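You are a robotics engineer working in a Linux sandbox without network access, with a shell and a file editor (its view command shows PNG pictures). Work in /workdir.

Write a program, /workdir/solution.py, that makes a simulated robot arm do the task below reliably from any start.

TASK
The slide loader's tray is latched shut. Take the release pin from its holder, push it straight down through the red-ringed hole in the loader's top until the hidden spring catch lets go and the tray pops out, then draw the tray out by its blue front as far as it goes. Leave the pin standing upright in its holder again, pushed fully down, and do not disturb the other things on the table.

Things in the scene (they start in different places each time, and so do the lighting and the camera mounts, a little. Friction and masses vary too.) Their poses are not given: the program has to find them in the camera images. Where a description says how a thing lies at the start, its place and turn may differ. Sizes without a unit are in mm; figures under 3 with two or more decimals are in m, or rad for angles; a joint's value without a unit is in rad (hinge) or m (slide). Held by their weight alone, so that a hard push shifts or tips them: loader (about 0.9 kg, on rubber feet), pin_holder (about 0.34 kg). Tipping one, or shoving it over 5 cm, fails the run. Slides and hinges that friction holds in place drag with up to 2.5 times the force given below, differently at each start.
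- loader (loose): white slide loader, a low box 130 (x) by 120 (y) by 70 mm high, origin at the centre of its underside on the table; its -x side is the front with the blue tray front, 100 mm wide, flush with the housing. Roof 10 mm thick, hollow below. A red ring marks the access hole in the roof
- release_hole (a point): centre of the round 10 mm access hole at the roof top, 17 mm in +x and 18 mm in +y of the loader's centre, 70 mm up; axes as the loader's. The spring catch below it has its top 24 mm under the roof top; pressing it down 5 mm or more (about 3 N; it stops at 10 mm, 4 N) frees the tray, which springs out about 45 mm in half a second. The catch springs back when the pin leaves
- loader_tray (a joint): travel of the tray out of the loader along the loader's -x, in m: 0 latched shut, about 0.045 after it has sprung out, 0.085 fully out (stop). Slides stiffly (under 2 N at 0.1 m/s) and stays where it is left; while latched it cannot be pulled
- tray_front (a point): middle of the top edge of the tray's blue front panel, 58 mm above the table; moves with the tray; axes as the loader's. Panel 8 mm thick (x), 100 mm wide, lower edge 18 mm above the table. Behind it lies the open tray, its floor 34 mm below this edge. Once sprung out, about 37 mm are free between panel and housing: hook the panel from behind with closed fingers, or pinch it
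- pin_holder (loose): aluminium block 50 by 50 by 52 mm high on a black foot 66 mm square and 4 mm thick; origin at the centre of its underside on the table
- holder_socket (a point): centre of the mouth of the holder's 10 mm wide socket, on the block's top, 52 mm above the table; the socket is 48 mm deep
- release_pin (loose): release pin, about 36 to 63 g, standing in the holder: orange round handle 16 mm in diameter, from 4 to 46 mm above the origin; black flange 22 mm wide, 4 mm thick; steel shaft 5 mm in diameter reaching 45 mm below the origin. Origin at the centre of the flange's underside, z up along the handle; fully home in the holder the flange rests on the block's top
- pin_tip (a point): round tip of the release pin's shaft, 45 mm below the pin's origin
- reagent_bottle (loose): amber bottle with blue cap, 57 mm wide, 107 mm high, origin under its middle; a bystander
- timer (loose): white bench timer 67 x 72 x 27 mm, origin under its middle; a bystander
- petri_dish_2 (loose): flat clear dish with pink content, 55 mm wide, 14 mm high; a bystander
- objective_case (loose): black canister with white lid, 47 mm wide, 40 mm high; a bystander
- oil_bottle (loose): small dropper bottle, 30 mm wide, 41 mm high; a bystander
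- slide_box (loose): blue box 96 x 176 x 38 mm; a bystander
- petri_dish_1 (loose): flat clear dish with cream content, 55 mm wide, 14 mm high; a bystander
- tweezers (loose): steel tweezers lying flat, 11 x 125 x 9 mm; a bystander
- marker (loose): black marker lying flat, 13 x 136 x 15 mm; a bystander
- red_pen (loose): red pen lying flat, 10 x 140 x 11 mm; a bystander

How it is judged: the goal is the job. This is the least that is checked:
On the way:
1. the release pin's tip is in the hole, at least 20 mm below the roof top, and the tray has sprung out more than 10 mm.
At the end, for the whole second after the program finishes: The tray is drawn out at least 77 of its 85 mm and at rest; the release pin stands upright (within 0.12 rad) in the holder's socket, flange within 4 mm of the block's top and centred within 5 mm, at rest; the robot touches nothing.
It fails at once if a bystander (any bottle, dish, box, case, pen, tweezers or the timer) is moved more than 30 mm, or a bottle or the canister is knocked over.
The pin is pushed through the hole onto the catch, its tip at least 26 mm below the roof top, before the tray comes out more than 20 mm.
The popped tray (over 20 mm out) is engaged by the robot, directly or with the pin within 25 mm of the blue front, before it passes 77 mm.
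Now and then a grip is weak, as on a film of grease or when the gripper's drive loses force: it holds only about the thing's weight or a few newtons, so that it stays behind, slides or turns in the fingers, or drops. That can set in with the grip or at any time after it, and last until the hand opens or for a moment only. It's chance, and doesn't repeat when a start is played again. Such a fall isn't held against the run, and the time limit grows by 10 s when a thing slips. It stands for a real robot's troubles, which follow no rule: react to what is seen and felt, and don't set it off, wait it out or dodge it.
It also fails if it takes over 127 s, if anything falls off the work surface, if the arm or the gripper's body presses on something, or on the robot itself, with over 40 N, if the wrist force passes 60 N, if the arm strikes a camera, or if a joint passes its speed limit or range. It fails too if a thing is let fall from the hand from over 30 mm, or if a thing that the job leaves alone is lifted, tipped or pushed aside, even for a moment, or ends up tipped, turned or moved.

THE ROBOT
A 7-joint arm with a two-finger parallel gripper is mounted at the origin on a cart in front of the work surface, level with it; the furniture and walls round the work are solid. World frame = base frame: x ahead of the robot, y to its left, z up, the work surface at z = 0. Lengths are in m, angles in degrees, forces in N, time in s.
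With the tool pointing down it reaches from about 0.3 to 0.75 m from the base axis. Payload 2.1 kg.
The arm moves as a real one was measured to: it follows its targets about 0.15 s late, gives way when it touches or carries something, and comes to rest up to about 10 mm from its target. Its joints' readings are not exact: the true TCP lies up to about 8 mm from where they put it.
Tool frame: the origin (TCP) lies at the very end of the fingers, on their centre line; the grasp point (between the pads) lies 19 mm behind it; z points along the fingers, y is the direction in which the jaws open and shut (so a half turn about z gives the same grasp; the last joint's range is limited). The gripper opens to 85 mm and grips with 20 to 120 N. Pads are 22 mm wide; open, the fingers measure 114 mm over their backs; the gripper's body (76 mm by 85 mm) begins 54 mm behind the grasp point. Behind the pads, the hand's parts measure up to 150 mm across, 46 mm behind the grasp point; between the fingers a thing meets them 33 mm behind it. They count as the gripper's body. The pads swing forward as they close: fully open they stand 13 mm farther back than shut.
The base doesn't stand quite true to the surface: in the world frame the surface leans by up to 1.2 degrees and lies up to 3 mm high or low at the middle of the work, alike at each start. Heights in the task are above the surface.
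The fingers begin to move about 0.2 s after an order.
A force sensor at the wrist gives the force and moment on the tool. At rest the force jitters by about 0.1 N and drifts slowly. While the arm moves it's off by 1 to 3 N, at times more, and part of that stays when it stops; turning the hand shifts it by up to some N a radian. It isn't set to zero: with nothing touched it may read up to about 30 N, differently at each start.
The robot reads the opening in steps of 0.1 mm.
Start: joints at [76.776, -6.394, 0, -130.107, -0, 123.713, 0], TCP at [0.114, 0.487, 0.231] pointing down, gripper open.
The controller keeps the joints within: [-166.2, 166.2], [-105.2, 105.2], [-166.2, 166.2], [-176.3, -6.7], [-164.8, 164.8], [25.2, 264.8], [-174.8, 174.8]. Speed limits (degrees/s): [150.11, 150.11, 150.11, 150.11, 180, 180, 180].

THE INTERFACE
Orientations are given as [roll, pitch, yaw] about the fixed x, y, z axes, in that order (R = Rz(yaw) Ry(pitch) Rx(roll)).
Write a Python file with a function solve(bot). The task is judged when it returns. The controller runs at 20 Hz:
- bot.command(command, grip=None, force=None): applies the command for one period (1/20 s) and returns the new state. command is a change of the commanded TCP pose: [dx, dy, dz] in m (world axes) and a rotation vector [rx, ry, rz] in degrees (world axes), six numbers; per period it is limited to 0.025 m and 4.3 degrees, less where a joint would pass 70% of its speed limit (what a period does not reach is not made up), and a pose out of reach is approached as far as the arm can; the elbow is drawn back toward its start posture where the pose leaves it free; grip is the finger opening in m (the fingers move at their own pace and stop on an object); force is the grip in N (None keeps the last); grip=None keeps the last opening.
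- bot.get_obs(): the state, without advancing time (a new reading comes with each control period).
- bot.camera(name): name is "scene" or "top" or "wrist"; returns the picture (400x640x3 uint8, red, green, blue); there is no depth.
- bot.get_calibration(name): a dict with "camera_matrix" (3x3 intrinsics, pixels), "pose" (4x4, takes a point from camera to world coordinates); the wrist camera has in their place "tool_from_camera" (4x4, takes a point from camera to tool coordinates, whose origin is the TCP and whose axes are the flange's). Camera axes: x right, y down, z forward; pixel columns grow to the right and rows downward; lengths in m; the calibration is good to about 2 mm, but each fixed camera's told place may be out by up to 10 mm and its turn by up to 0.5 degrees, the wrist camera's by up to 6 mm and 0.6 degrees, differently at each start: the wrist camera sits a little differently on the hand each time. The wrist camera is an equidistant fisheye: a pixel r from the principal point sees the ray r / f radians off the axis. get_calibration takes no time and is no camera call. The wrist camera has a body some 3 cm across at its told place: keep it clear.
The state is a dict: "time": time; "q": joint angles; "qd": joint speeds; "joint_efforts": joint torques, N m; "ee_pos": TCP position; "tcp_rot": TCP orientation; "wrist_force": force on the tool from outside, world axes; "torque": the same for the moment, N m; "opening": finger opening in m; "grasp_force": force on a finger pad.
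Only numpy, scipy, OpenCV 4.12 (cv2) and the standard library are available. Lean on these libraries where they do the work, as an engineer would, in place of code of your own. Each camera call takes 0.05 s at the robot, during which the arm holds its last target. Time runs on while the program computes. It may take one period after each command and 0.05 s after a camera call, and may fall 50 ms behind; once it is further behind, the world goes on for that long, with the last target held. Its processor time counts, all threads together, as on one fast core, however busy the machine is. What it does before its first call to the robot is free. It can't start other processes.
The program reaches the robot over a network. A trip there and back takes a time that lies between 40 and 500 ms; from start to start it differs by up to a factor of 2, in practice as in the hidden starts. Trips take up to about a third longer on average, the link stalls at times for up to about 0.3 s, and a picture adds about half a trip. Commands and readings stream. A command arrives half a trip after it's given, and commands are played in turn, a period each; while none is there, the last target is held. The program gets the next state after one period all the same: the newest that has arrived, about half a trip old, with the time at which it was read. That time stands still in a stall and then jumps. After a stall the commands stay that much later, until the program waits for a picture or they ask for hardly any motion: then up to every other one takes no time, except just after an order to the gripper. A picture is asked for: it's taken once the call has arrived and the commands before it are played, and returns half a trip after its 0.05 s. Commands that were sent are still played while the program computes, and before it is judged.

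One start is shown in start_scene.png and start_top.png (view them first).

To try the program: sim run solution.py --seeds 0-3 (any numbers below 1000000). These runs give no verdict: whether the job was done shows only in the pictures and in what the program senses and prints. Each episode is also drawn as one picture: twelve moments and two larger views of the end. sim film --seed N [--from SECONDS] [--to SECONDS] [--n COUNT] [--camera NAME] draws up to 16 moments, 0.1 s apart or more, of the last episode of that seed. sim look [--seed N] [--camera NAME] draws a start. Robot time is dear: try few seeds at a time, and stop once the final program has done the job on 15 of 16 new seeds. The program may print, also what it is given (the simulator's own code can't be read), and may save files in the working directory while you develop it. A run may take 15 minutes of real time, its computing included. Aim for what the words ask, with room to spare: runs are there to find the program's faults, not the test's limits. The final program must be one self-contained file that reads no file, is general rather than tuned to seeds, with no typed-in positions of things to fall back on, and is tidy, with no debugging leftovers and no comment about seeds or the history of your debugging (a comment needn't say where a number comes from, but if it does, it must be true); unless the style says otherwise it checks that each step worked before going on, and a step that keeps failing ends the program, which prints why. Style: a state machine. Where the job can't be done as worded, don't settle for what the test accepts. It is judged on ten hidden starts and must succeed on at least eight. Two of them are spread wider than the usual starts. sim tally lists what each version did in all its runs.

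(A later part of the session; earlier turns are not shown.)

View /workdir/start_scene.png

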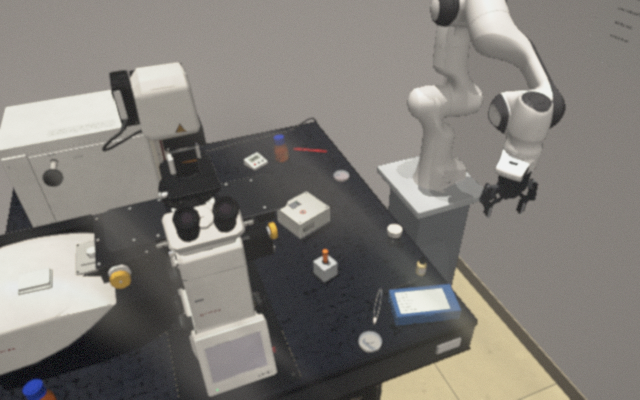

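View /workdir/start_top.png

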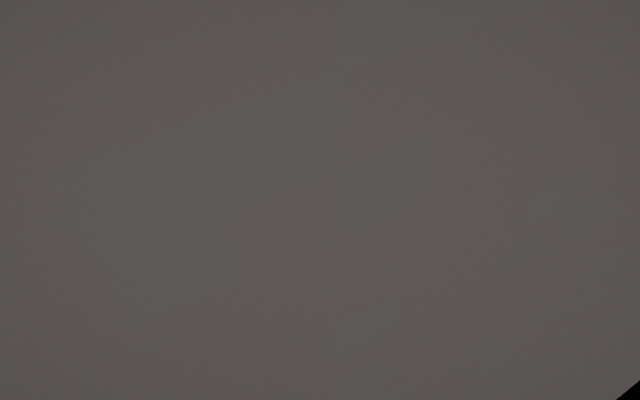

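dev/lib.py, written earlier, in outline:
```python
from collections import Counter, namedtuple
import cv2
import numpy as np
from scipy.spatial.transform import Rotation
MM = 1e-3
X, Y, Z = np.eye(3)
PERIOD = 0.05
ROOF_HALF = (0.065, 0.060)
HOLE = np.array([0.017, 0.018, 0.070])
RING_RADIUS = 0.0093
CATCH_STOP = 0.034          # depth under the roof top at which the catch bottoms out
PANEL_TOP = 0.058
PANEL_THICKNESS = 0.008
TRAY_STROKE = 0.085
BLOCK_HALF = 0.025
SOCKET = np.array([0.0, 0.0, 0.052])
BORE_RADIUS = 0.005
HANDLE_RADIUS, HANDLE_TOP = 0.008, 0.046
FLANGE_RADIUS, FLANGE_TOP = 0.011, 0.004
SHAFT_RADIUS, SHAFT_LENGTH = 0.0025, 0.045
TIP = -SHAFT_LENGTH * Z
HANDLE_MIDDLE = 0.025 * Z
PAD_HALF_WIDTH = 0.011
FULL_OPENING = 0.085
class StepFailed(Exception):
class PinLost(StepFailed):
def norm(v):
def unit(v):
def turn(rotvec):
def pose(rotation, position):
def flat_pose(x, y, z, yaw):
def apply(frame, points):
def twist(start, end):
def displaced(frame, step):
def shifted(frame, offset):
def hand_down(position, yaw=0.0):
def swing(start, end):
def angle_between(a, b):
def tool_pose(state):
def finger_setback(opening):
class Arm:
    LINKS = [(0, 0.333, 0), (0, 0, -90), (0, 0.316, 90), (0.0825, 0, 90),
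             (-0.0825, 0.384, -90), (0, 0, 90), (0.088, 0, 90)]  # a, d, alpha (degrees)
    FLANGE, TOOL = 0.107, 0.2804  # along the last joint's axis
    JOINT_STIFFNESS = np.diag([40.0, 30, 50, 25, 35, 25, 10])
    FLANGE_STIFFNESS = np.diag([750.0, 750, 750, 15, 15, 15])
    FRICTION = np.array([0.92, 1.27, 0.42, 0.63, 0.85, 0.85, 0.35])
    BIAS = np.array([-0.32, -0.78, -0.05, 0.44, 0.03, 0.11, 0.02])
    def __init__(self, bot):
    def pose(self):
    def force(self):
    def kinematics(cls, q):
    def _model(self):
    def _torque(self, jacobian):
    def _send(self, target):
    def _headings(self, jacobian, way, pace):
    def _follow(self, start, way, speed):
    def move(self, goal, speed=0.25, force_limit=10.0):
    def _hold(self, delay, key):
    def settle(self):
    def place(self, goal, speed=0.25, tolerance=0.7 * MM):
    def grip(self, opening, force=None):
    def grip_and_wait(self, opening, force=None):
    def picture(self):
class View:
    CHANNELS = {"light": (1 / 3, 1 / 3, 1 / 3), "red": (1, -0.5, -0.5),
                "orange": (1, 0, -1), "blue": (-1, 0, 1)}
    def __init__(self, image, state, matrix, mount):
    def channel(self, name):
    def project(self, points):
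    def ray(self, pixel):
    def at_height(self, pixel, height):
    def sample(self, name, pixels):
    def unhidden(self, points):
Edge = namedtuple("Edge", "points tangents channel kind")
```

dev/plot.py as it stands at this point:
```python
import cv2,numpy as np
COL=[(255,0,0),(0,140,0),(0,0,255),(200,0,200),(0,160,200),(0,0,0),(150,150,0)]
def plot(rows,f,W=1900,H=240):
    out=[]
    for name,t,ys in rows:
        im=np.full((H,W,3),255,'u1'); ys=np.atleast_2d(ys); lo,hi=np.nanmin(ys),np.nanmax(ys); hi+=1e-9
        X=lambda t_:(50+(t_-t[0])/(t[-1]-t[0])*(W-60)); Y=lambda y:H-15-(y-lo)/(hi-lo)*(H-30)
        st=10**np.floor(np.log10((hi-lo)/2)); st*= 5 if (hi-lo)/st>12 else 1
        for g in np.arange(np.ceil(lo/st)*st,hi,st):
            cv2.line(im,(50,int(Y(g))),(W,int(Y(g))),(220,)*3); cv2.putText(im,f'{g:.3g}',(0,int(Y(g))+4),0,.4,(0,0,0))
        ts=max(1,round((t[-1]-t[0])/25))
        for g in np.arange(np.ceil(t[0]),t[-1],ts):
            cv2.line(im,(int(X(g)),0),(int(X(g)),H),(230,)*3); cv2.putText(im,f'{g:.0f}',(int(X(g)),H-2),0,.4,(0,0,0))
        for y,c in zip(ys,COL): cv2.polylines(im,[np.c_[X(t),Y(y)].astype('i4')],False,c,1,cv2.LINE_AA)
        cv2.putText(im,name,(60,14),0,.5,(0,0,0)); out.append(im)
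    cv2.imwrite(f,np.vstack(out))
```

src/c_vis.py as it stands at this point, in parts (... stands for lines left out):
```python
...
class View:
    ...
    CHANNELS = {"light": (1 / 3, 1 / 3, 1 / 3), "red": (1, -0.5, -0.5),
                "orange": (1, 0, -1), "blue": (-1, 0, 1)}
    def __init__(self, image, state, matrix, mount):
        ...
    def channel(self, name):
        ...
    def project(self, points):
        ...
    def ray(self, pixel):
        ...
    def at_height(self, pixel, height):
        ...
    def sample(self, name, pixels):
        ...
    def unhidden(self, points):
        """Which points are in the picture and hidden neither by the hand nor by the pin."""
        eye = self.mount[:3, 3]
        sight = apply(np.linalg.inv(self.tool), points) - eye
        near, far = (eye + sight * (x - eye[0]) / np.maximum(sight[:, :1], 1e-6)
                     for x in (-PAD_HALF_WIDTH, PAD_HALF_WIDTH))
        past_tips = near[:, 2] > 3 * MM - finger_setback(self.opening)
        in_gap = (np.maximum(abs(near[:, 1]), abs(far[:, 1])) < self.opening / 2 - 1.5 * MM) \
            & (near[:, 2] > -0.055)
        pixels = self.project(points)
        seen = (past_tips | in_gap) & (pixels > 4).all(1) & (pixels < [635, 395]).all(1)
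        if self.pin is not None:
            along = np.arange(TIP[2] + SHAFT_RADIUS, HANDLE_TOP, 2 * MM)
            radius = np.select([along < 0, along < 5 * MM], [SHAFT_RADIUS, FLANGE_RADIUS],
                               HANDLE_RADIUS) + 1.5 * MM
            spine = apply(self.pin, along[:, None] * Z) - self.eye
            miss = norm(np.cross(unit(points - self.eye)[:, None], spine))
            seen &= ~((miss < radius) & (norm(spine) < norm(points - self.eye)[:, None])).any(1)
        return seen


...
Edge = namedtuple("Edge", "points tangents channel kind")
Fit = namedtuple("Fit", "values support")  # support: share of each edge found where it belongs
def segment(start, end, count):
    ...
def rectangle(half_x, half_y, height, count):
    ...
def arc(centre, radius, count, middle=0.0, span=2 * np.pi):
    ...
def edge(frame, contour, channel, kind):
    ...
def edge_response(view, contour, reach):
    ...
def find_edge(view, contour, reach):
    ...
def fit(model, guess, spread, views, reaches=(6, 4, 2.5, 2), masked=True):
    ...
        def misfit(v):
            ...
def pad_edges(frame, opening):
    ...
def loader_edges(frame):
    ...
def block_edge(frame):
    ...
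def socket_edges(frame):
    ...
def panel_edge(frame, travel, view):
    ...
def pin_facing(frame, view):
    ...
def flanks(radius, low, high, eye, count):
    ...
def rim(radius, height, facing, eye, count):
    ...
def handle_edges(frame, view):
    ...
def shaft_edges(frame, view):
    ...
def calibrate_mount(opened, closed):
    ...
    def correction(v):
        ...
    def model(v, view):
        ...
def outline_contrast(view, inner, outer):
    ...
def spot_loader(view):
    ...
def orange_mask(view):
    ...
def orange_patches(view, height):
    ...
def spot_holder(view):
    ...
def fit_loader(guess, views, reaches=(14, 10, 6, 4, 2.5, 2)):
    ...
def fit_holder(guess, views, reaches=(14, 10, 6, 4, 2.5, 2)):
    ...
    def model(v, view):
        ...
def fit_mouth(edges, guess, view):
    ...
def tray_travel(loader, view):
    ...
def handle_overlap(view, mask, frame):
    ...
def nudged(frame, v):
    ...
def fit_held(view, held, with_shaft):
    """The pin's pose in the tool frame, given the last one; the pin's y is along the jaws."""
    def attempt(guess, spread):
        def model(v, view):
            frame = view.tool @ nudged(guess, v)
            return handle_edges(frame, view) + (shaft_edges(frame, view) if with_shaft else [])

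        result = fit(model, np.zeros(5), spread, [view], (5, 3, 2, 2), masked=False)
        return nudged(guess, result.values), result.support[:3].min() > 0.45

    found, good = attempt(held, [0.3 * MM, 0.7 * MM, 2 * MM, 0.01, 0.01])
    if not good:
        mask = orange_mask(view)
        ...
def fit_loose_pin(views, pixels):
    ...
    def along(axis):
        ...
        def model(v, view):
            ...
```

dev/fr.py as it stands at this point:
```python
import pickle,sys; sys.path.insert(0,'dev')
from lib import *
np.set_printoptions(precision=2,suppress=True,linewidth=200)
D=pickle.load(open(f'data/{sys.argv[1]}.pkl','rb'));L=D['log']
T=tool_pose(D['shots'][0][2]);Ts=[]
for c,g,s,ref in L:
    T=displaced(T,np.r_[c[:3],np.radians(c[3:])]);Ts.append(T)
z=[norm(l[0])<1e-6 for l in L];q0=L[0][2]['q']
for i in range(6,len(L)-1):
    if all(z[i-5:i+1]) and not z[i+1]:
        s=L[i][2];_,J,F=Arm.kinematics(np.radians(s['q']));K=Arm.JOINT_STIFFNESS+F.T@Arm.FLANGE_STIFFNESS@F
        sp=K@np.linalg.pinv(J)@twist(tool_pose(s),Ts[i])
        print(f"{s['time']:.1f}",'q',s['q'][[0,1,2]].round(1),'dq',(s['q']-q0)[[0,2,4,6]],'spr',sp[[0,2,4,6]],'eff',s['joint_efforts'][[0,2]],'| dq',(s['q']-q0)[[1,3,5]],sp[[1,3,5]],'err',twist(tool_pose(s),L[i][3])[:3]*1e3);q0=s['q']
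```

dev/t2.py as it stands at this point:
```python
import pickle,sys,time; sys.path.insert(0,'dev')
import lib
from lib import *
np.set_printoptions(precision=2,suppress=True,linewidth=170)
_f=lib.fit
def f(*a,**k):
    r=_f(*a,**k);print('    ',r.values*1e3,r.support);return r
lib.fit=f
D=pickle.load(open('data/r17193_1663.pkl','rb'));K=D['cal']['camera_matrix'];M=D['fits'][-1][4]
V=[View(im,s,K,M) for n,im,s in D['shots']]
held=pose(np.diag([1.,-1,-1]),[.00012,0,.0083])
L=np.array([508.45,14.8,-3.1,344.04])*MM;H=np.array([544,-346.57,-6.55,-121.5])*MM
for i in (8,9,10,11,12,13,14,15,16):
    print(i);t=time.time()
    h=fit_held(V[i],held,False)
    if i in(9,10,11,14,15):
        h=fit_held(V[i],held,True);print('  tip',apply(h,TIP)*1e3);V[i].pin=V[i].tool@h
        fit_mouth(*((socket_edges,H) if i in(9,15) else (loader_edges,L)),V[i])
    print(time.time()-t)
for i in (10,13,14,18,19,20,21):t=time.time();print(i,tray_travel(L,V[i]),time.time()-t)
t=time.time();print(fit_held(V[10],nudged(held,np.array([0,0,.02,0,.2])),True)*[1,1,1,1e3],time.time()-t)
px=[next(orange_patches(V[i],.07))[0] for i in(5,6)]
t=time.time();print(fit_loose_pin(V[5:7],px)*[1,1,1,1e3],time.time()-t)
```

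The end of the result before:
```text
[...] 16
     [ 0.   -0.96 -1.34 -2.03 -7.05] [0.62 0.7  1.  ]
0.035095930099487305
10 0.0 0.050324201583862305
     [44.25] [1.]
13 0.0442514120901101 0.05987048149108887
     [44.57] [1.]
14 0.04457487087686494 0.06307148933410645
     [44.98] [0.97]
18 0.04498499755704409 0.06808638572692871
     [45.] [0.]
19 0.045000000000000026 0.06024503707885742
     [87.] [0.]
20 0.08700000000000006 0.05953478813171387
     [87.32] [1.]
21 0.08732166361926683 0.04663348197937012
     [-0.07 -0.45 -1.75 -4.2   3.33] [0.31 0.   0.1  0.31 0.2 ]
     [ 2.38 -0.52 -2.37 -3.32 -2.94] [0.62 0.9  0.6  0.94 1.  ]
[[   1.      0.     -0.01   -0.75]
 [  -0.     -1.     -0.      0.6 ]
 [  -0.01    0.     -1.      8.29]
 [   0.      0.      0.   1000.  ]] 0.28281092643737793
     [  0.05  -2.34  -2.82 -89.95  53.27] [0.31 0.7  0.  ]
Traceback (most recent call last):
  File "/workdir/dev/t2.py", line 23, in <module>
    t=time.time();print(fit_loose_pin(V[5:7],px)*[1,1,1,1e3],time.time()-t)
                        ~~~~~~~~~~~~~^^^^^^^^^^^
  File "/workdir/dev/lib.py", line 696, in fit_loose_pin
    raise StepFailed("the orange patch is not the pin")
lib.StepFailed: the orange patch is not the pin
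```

```bash
cd /workdir; python3 - <<'E'
s=open('src/c_vis.py').read()
a=s.index("        near, far = (eye");b=s.index("        pixels = self.project(points)\n        seen")
s=s[:a]+'''        near, far = (eye + sight * (x - eye[0]) / np.maximum(sight[:, :1], x - eye[0])
                     for x in (-PAD_HALF_WIDTH, PAD_HALF_WIDTH))
        past_tips = (near[:, 2] > 3 * MM - finger_setback(self.opening)) \\
            | (eye[0] + sight[:, 0] < -PAD_HALF_WIDTH)
        in_gap = (np.maximum(abs(near[:, 1]), abs(far[:, 1])) < self.opening / 2 - 0.5 * MM) \\
            & (near[:, 2] > -0.060)
'''+s[b:]
s=s.replace("[view], (5, 3, 2, 2), masked=False)","[view], (5, 3, 2, 2))")
open('src/c_vis.py','w').write(s)
E
cat src/a_head.py src/b_arm.py src/c_vis.py > dev/lib.py
cat >> dev/t2.py <<'E'
E
sed -i 's/^t=time.time();print(fit_loose_pin.*/cv2.imwrite("m0.png",np.hstack([cv2.resize(V[i].image[150:330,150:330,::-1]\/\/2+127*orange_mask(V[i])[150:330,150:330,None],None,fx=3,fy=3) for i in (5,6,10)]));print(px)\n&/' dev/t2.py; python3 dev/t2.py
cat > dev/pf.py <<'E'
import pickle,sys; sys.path.insert(0,'dev')
from lib import *; from plot import plot
D=pickle.load(open(f'data/{sys.argv[1]}.pkl','rb'));L=D['log']
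a,b=map(float,sys.argv[2:4]);L=[l for l in L if a<l[2]['time']<b]
t=np.array([l[2]['time'] for l in L]);F=np.array([l[2]['wrist_force'] for l in L]);P=np.array([l[2]['ee_pos'] for l in L])*1e3;R=np.array([l[3][:3,3] for l in L])*1e3
plot([('F',t,(F-F[0]).T)]+[('xyz'[k],t,[P[:,k],R[:,k]]) for k in range(3)]+[('open',t,[[l[2]['opening']*1e3 for l in L],[l[2]['grasp_force'] for l in L]])],'m.png')
E
python3 dev/pf.py r17193_1663 28 63
```

View /workdir/m.png

View /workdir/m0.png

```text
8
     [ 0.01 -0.55 -1.22 -1.57 -5.08] [0.   0.43 1.  ]
     [-1.12 -0.57  0.01 -3.2  23.92] [1. 1. 1.]
0.3143198490142822
9
     [ 0.01 -0.53 -1.08 -2.06 -4.23] [0.   0.25 1.  ]
     [-1.03 -0.56 -0.24 -3.64 20.7 ] [1. 1. 1.]
     [ 0.01 -0.56 -2.   -4.86 -4.54] [0.   0.86 0.38 1.   1.  ]
     [-0.41 -0.86 -1.32 -7.03 38.5 ] [1. 1. 1. 1. 0.]
  tip [ 2.    1.35 54.61]
     [ 543.59 -346.85   -6.49 -127.71] [1.   0.89]
0.615067720413208
10
     [ 0.01 -0.6  -1.23 -1.48 -5.13] [0. 1. 1.]
     [-1.03 -0.56  0.26 -3.83 31.1 ] [1. 1. 1.]
     [-0.   -0.66 -1.28 -4.16 -1.86] [0.   0.88 1.   1.   1.  ]
     [-0.27 -0.86 -1.08 -2.85 58.23] [0.8  1.   1.   0.94 0.8 ]
  tip [ 0.74  1.06 54.39]
     [508.27  15.18  -2.92 346.68] [0.8 1. ]
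0.6298248767852783
11
     [ 0.01 -0.59 -1.24 -1.28 -5.29] [0. 1. 1.]
     [-1.04 -0.55  0.28 -3.87 30.62] [1. 1. 1.]
     [ 0.01 -0.65 -1.26 -4.52 -3.91] [0.   0.88 1.   0.94 0.2 ]
     [-0.52 -0.8  -0.63 -5.84 46.74] [0.83 1.   1.   0.94 0.2 ]
  tip [ 1.26  1.21 53.94]
     [508.17  15.54  -2.9  346.16] [0.77 1.  ]
0.6224558353424072
12
     [ 0.01 -0.63 -1.22 -1.33 -5.38] [0. 1. 1.]
     [-1.13 -0.55  0.44 -3.65 29.76] [1. 1. 1.]
0.3049328327178955
13
     [ 0.01 -0.7  -0.82 -1.42 -5.23] [1.   0.88 1.  ]
0.03716111183166504
14
     [ 0.01 -0.57 -1.22 -1.28 -5.35] [0. 1. 1.]
     [-0.99 -0.54  0.25 -4.41 33.03] [1. 1. 1.]
     [ 0.   -0.65 -1.28 -4.62 -1.47] [0. 1. 1. 1. 1.]
     [-0.68 -0.73 -0.29 -8.43 40.54] [0.88 1.   1.   1.   0.  ]
  tip [ 1.51  1.32 53.6 ]
     [508.34  15.05  -2.93 345.81] [0.8 1. ]
0.7418158054351807
15
     [ 0.01 -0.53 -1.17 -1.73 -4.66] [0.   0.25 1.  ]
     [-1.01 -0.56 -0.23 -3.58 22.18] [1. 1. 1.]
     [-0.01 -0.63 -1.47 -2.82 -1.  ] [0.  0.5 1.  1.  1. ]
     [-0.39 -0.85 -1.29 -6.68 40.92] [1.  1.  1.  1.  0.2]
  tip [ 1.85  1.32 54.59]
     [ 543.72 -346.66   -6.49 -126.55] [1.   0.94]
0.6141445636749268
16
     [ 0.01 -0.58 -1.07 -0.87 -5.26] [0.   0.38 1.  ]
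     [-1.07 -0.5   0.07 -3.06 26.58] [1. 1. 1.]
0.3088343143463135
10 0.0 0.041571855545043945
     [44.25] [1.]
13 0.0442514120901101 0.048537254333496094
     [44.57] [1.]
14 0.04457487087686494 0.04939985275268555
     [44.98] [0.97]
18 0.04498499755704409 0.05927872657775879
     [45.13] [0.77]
19 0.0451250152769179 0.042925119400024414
     [87.37] [1.]
20 0.08736997356889299 0.0499730110168457
     [87.32] [1.]
21 0.08732166361926683 0.06280827522277832
     [-0.06 -0.39 -1.28 -4.3   3.  ] [0.33 0.   0.11 0.33 0.4 ]
     [ 0.96  0.02  2.2  -2.06  4.6 ] [0. 0. 1. 1. 1.]
Traceback (most recent call last):
  File "/workdir/dev/t2.py", line 21, in <module>
    t=time.time();print(fit_held(V[10],nudged(held,np.array([0,0,.02,0,.2])),True)*[1,1,1,1e3],time.time()-t)
                        ~~~~~~~~^^^^^^^^^^^^^^^^^^^^^^^^^^^^^^^^^^^^^^^^^^^^^^^^^^
  File "/workdir/dev/lib.py", line 669, in fit_held
    raise PinLost("the pin is not seen between the fingers")
lib.PinLost: the pin is not seen between the fingers
```

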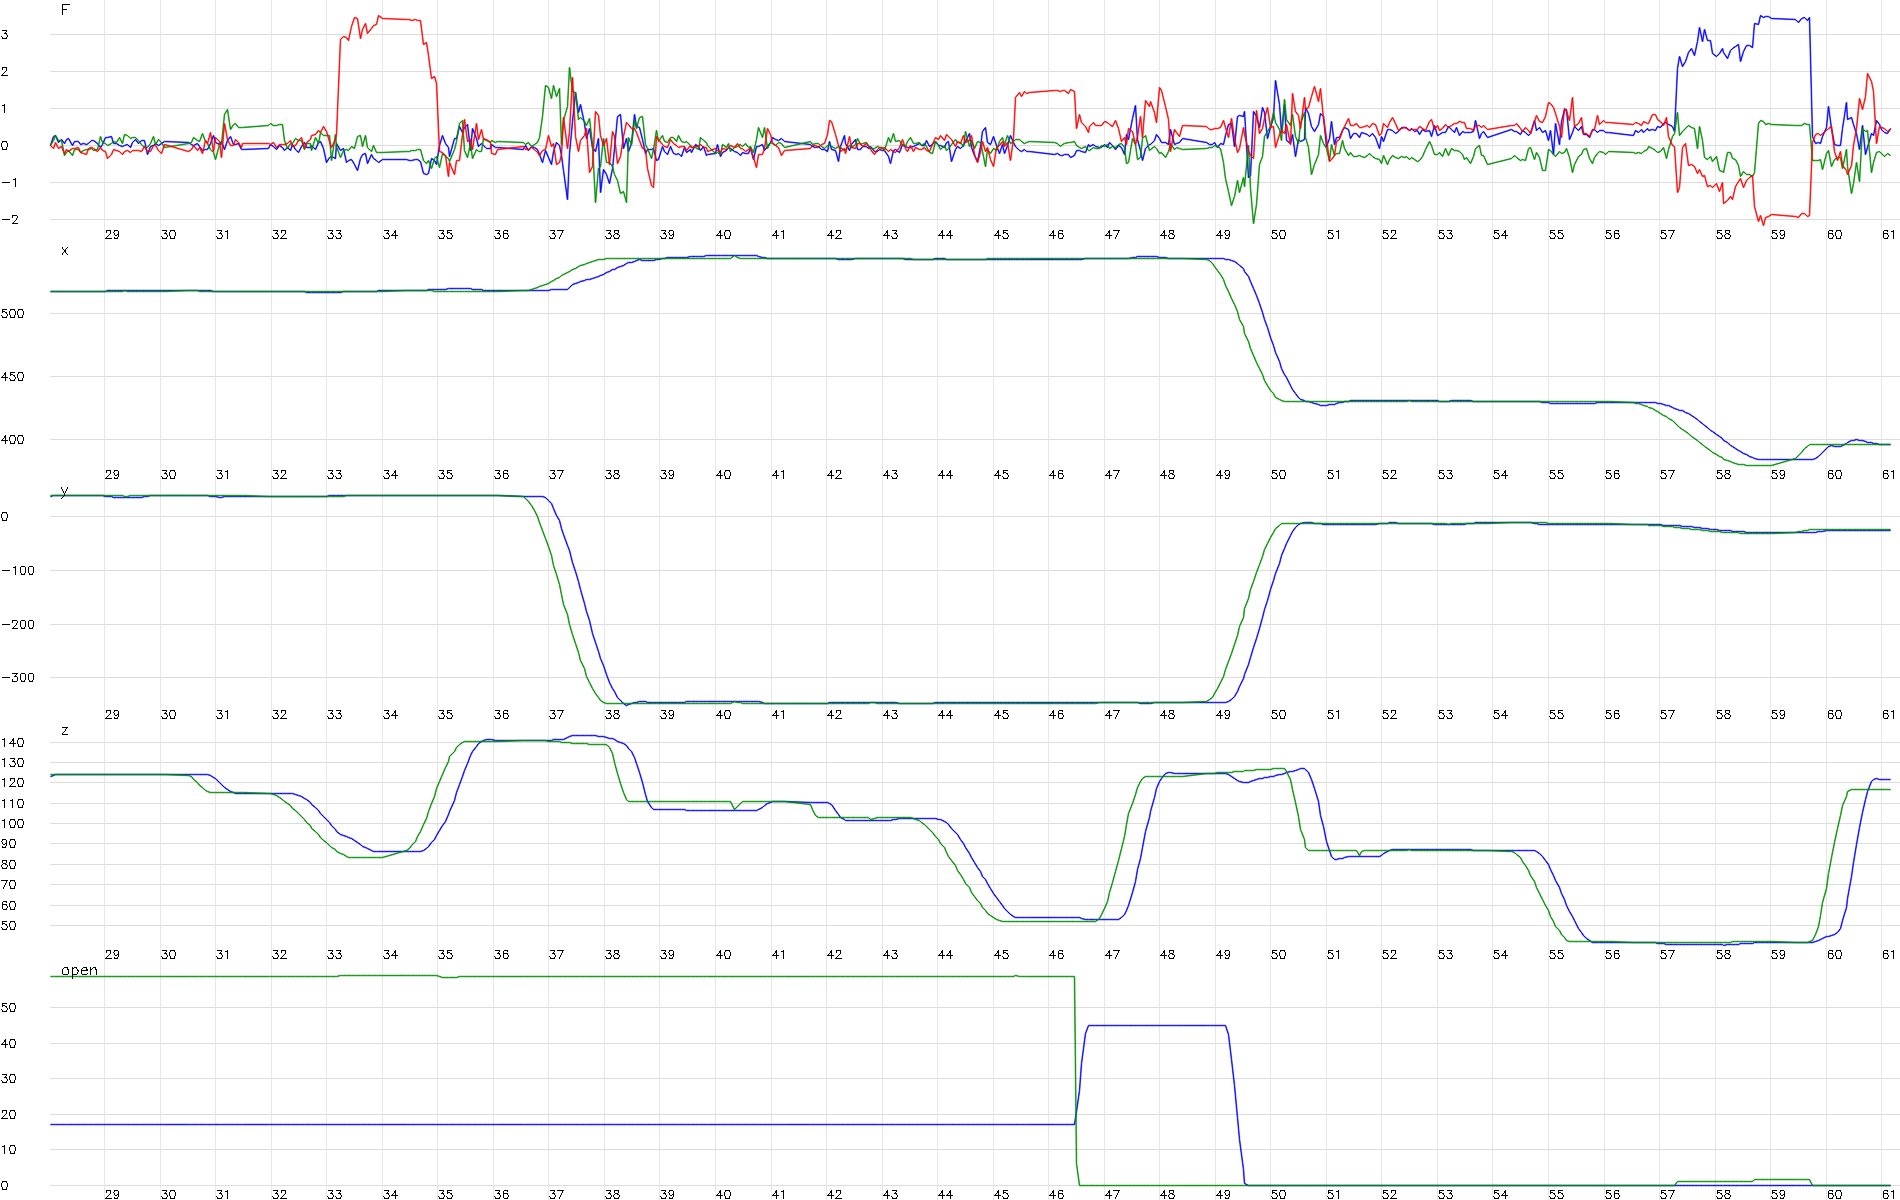

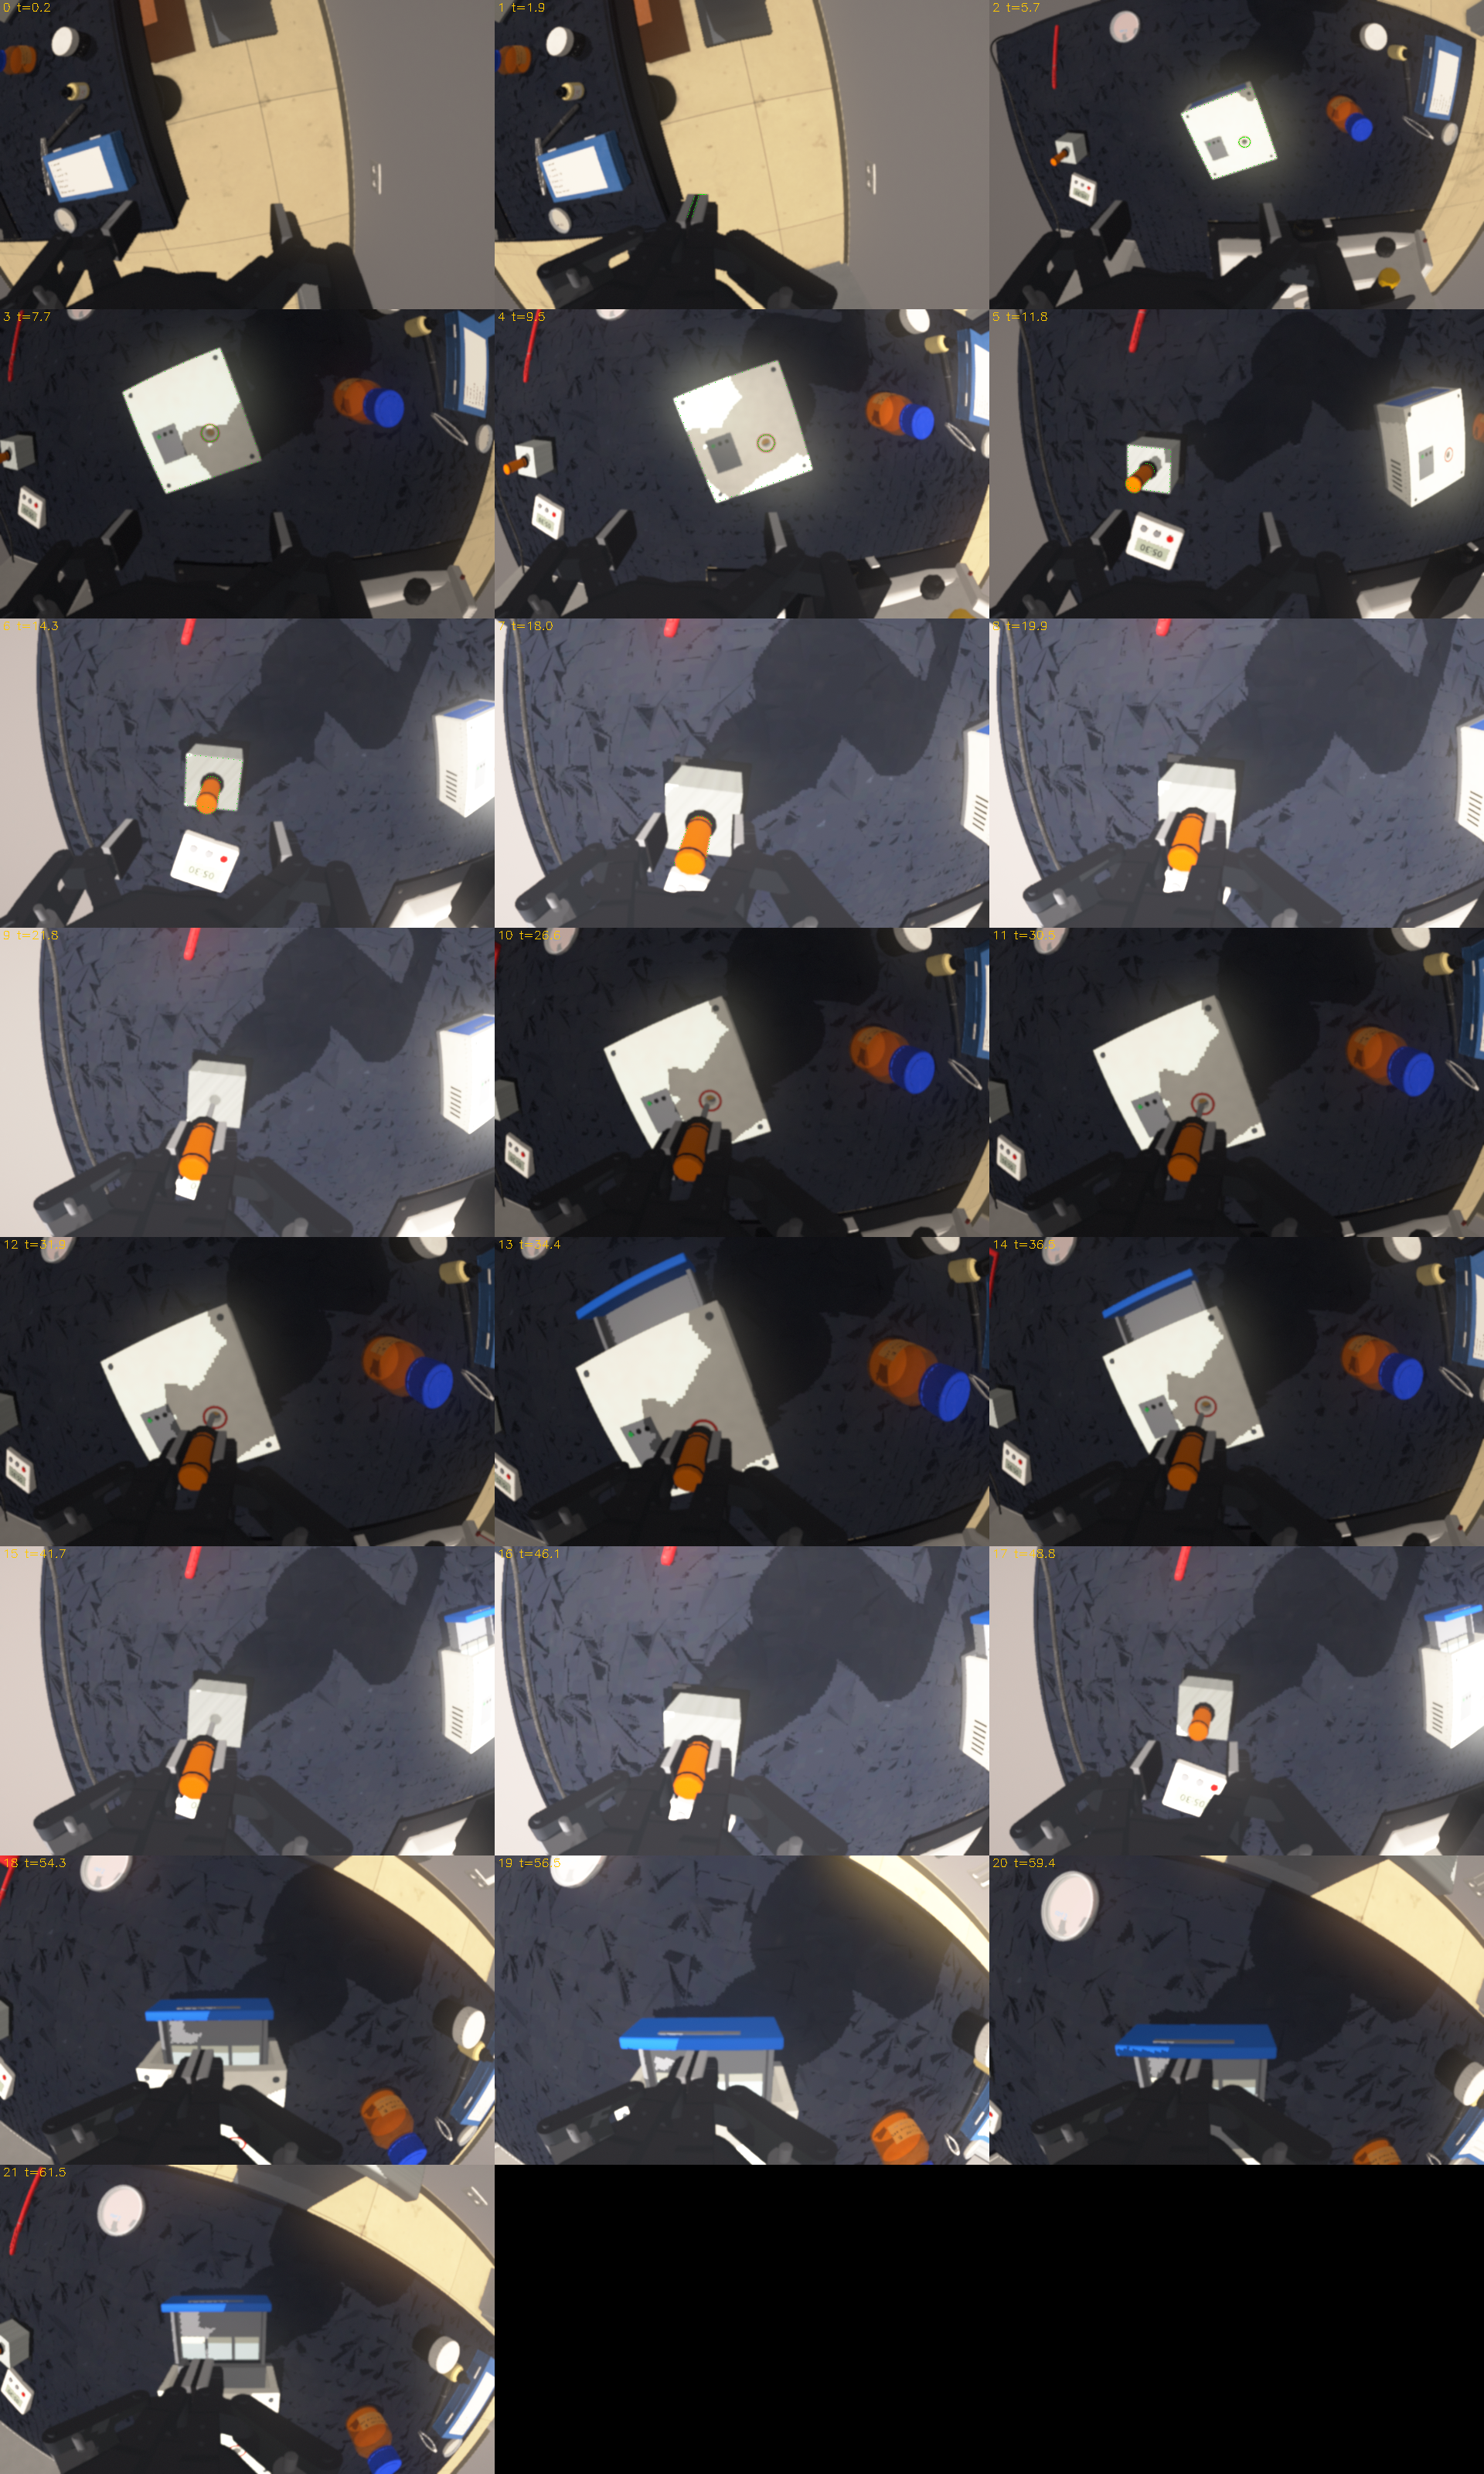

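```bash
cd /workdir; cat > dev/t3.py <<'E'
import pickle,sys,time; sys.path.insert(0,'dev')
from lib import *
D=pickle.load(open('data/r17193_1663.pkl','rb'));K=D['cal']['camera_matrix'];M=D['fits'][-1][4]
V=[View(im,s,K,M) for n,im,s in D['shots']]
held=pose(np.diag([1.,-1,-1]),[.00012,0,.0083]);out=[]
for i in (7,9,14):
    v=V[i];F=v.tool@held if i>7 else flat_pose(.54511,-.34599,.04545,0)
    sc=6;im=cv2.resize(v.image[195:345,205:305,::-1],None,fx=sc,fy=sc,interpolation=cv2.INTER_CUBIC)
    if i==14: im=(255*(im/255)**.6).astype('u1')
    for e in handle_edges(F,v)+shaft_edges(F,v)+[edge(F,arc(z*Z,.011,30),0,0) for z in (0,)]+[edge(F,arc(.046*Z,.008,30),0,0)]:
        for u,ok in zip(v.project(e.points),v.unhidden(e.points)): cv2.circle(im,tuple(np.round((u-[205,195]+.5)*sc-.5).astype(int)),2,(0,255,0) if ok else (255,0,0),-1)
    out.append(im)
cv2.imwrite('m.png',np.hstack(out))
E
python3 dev/t3.py
```

View /workdir/m.png

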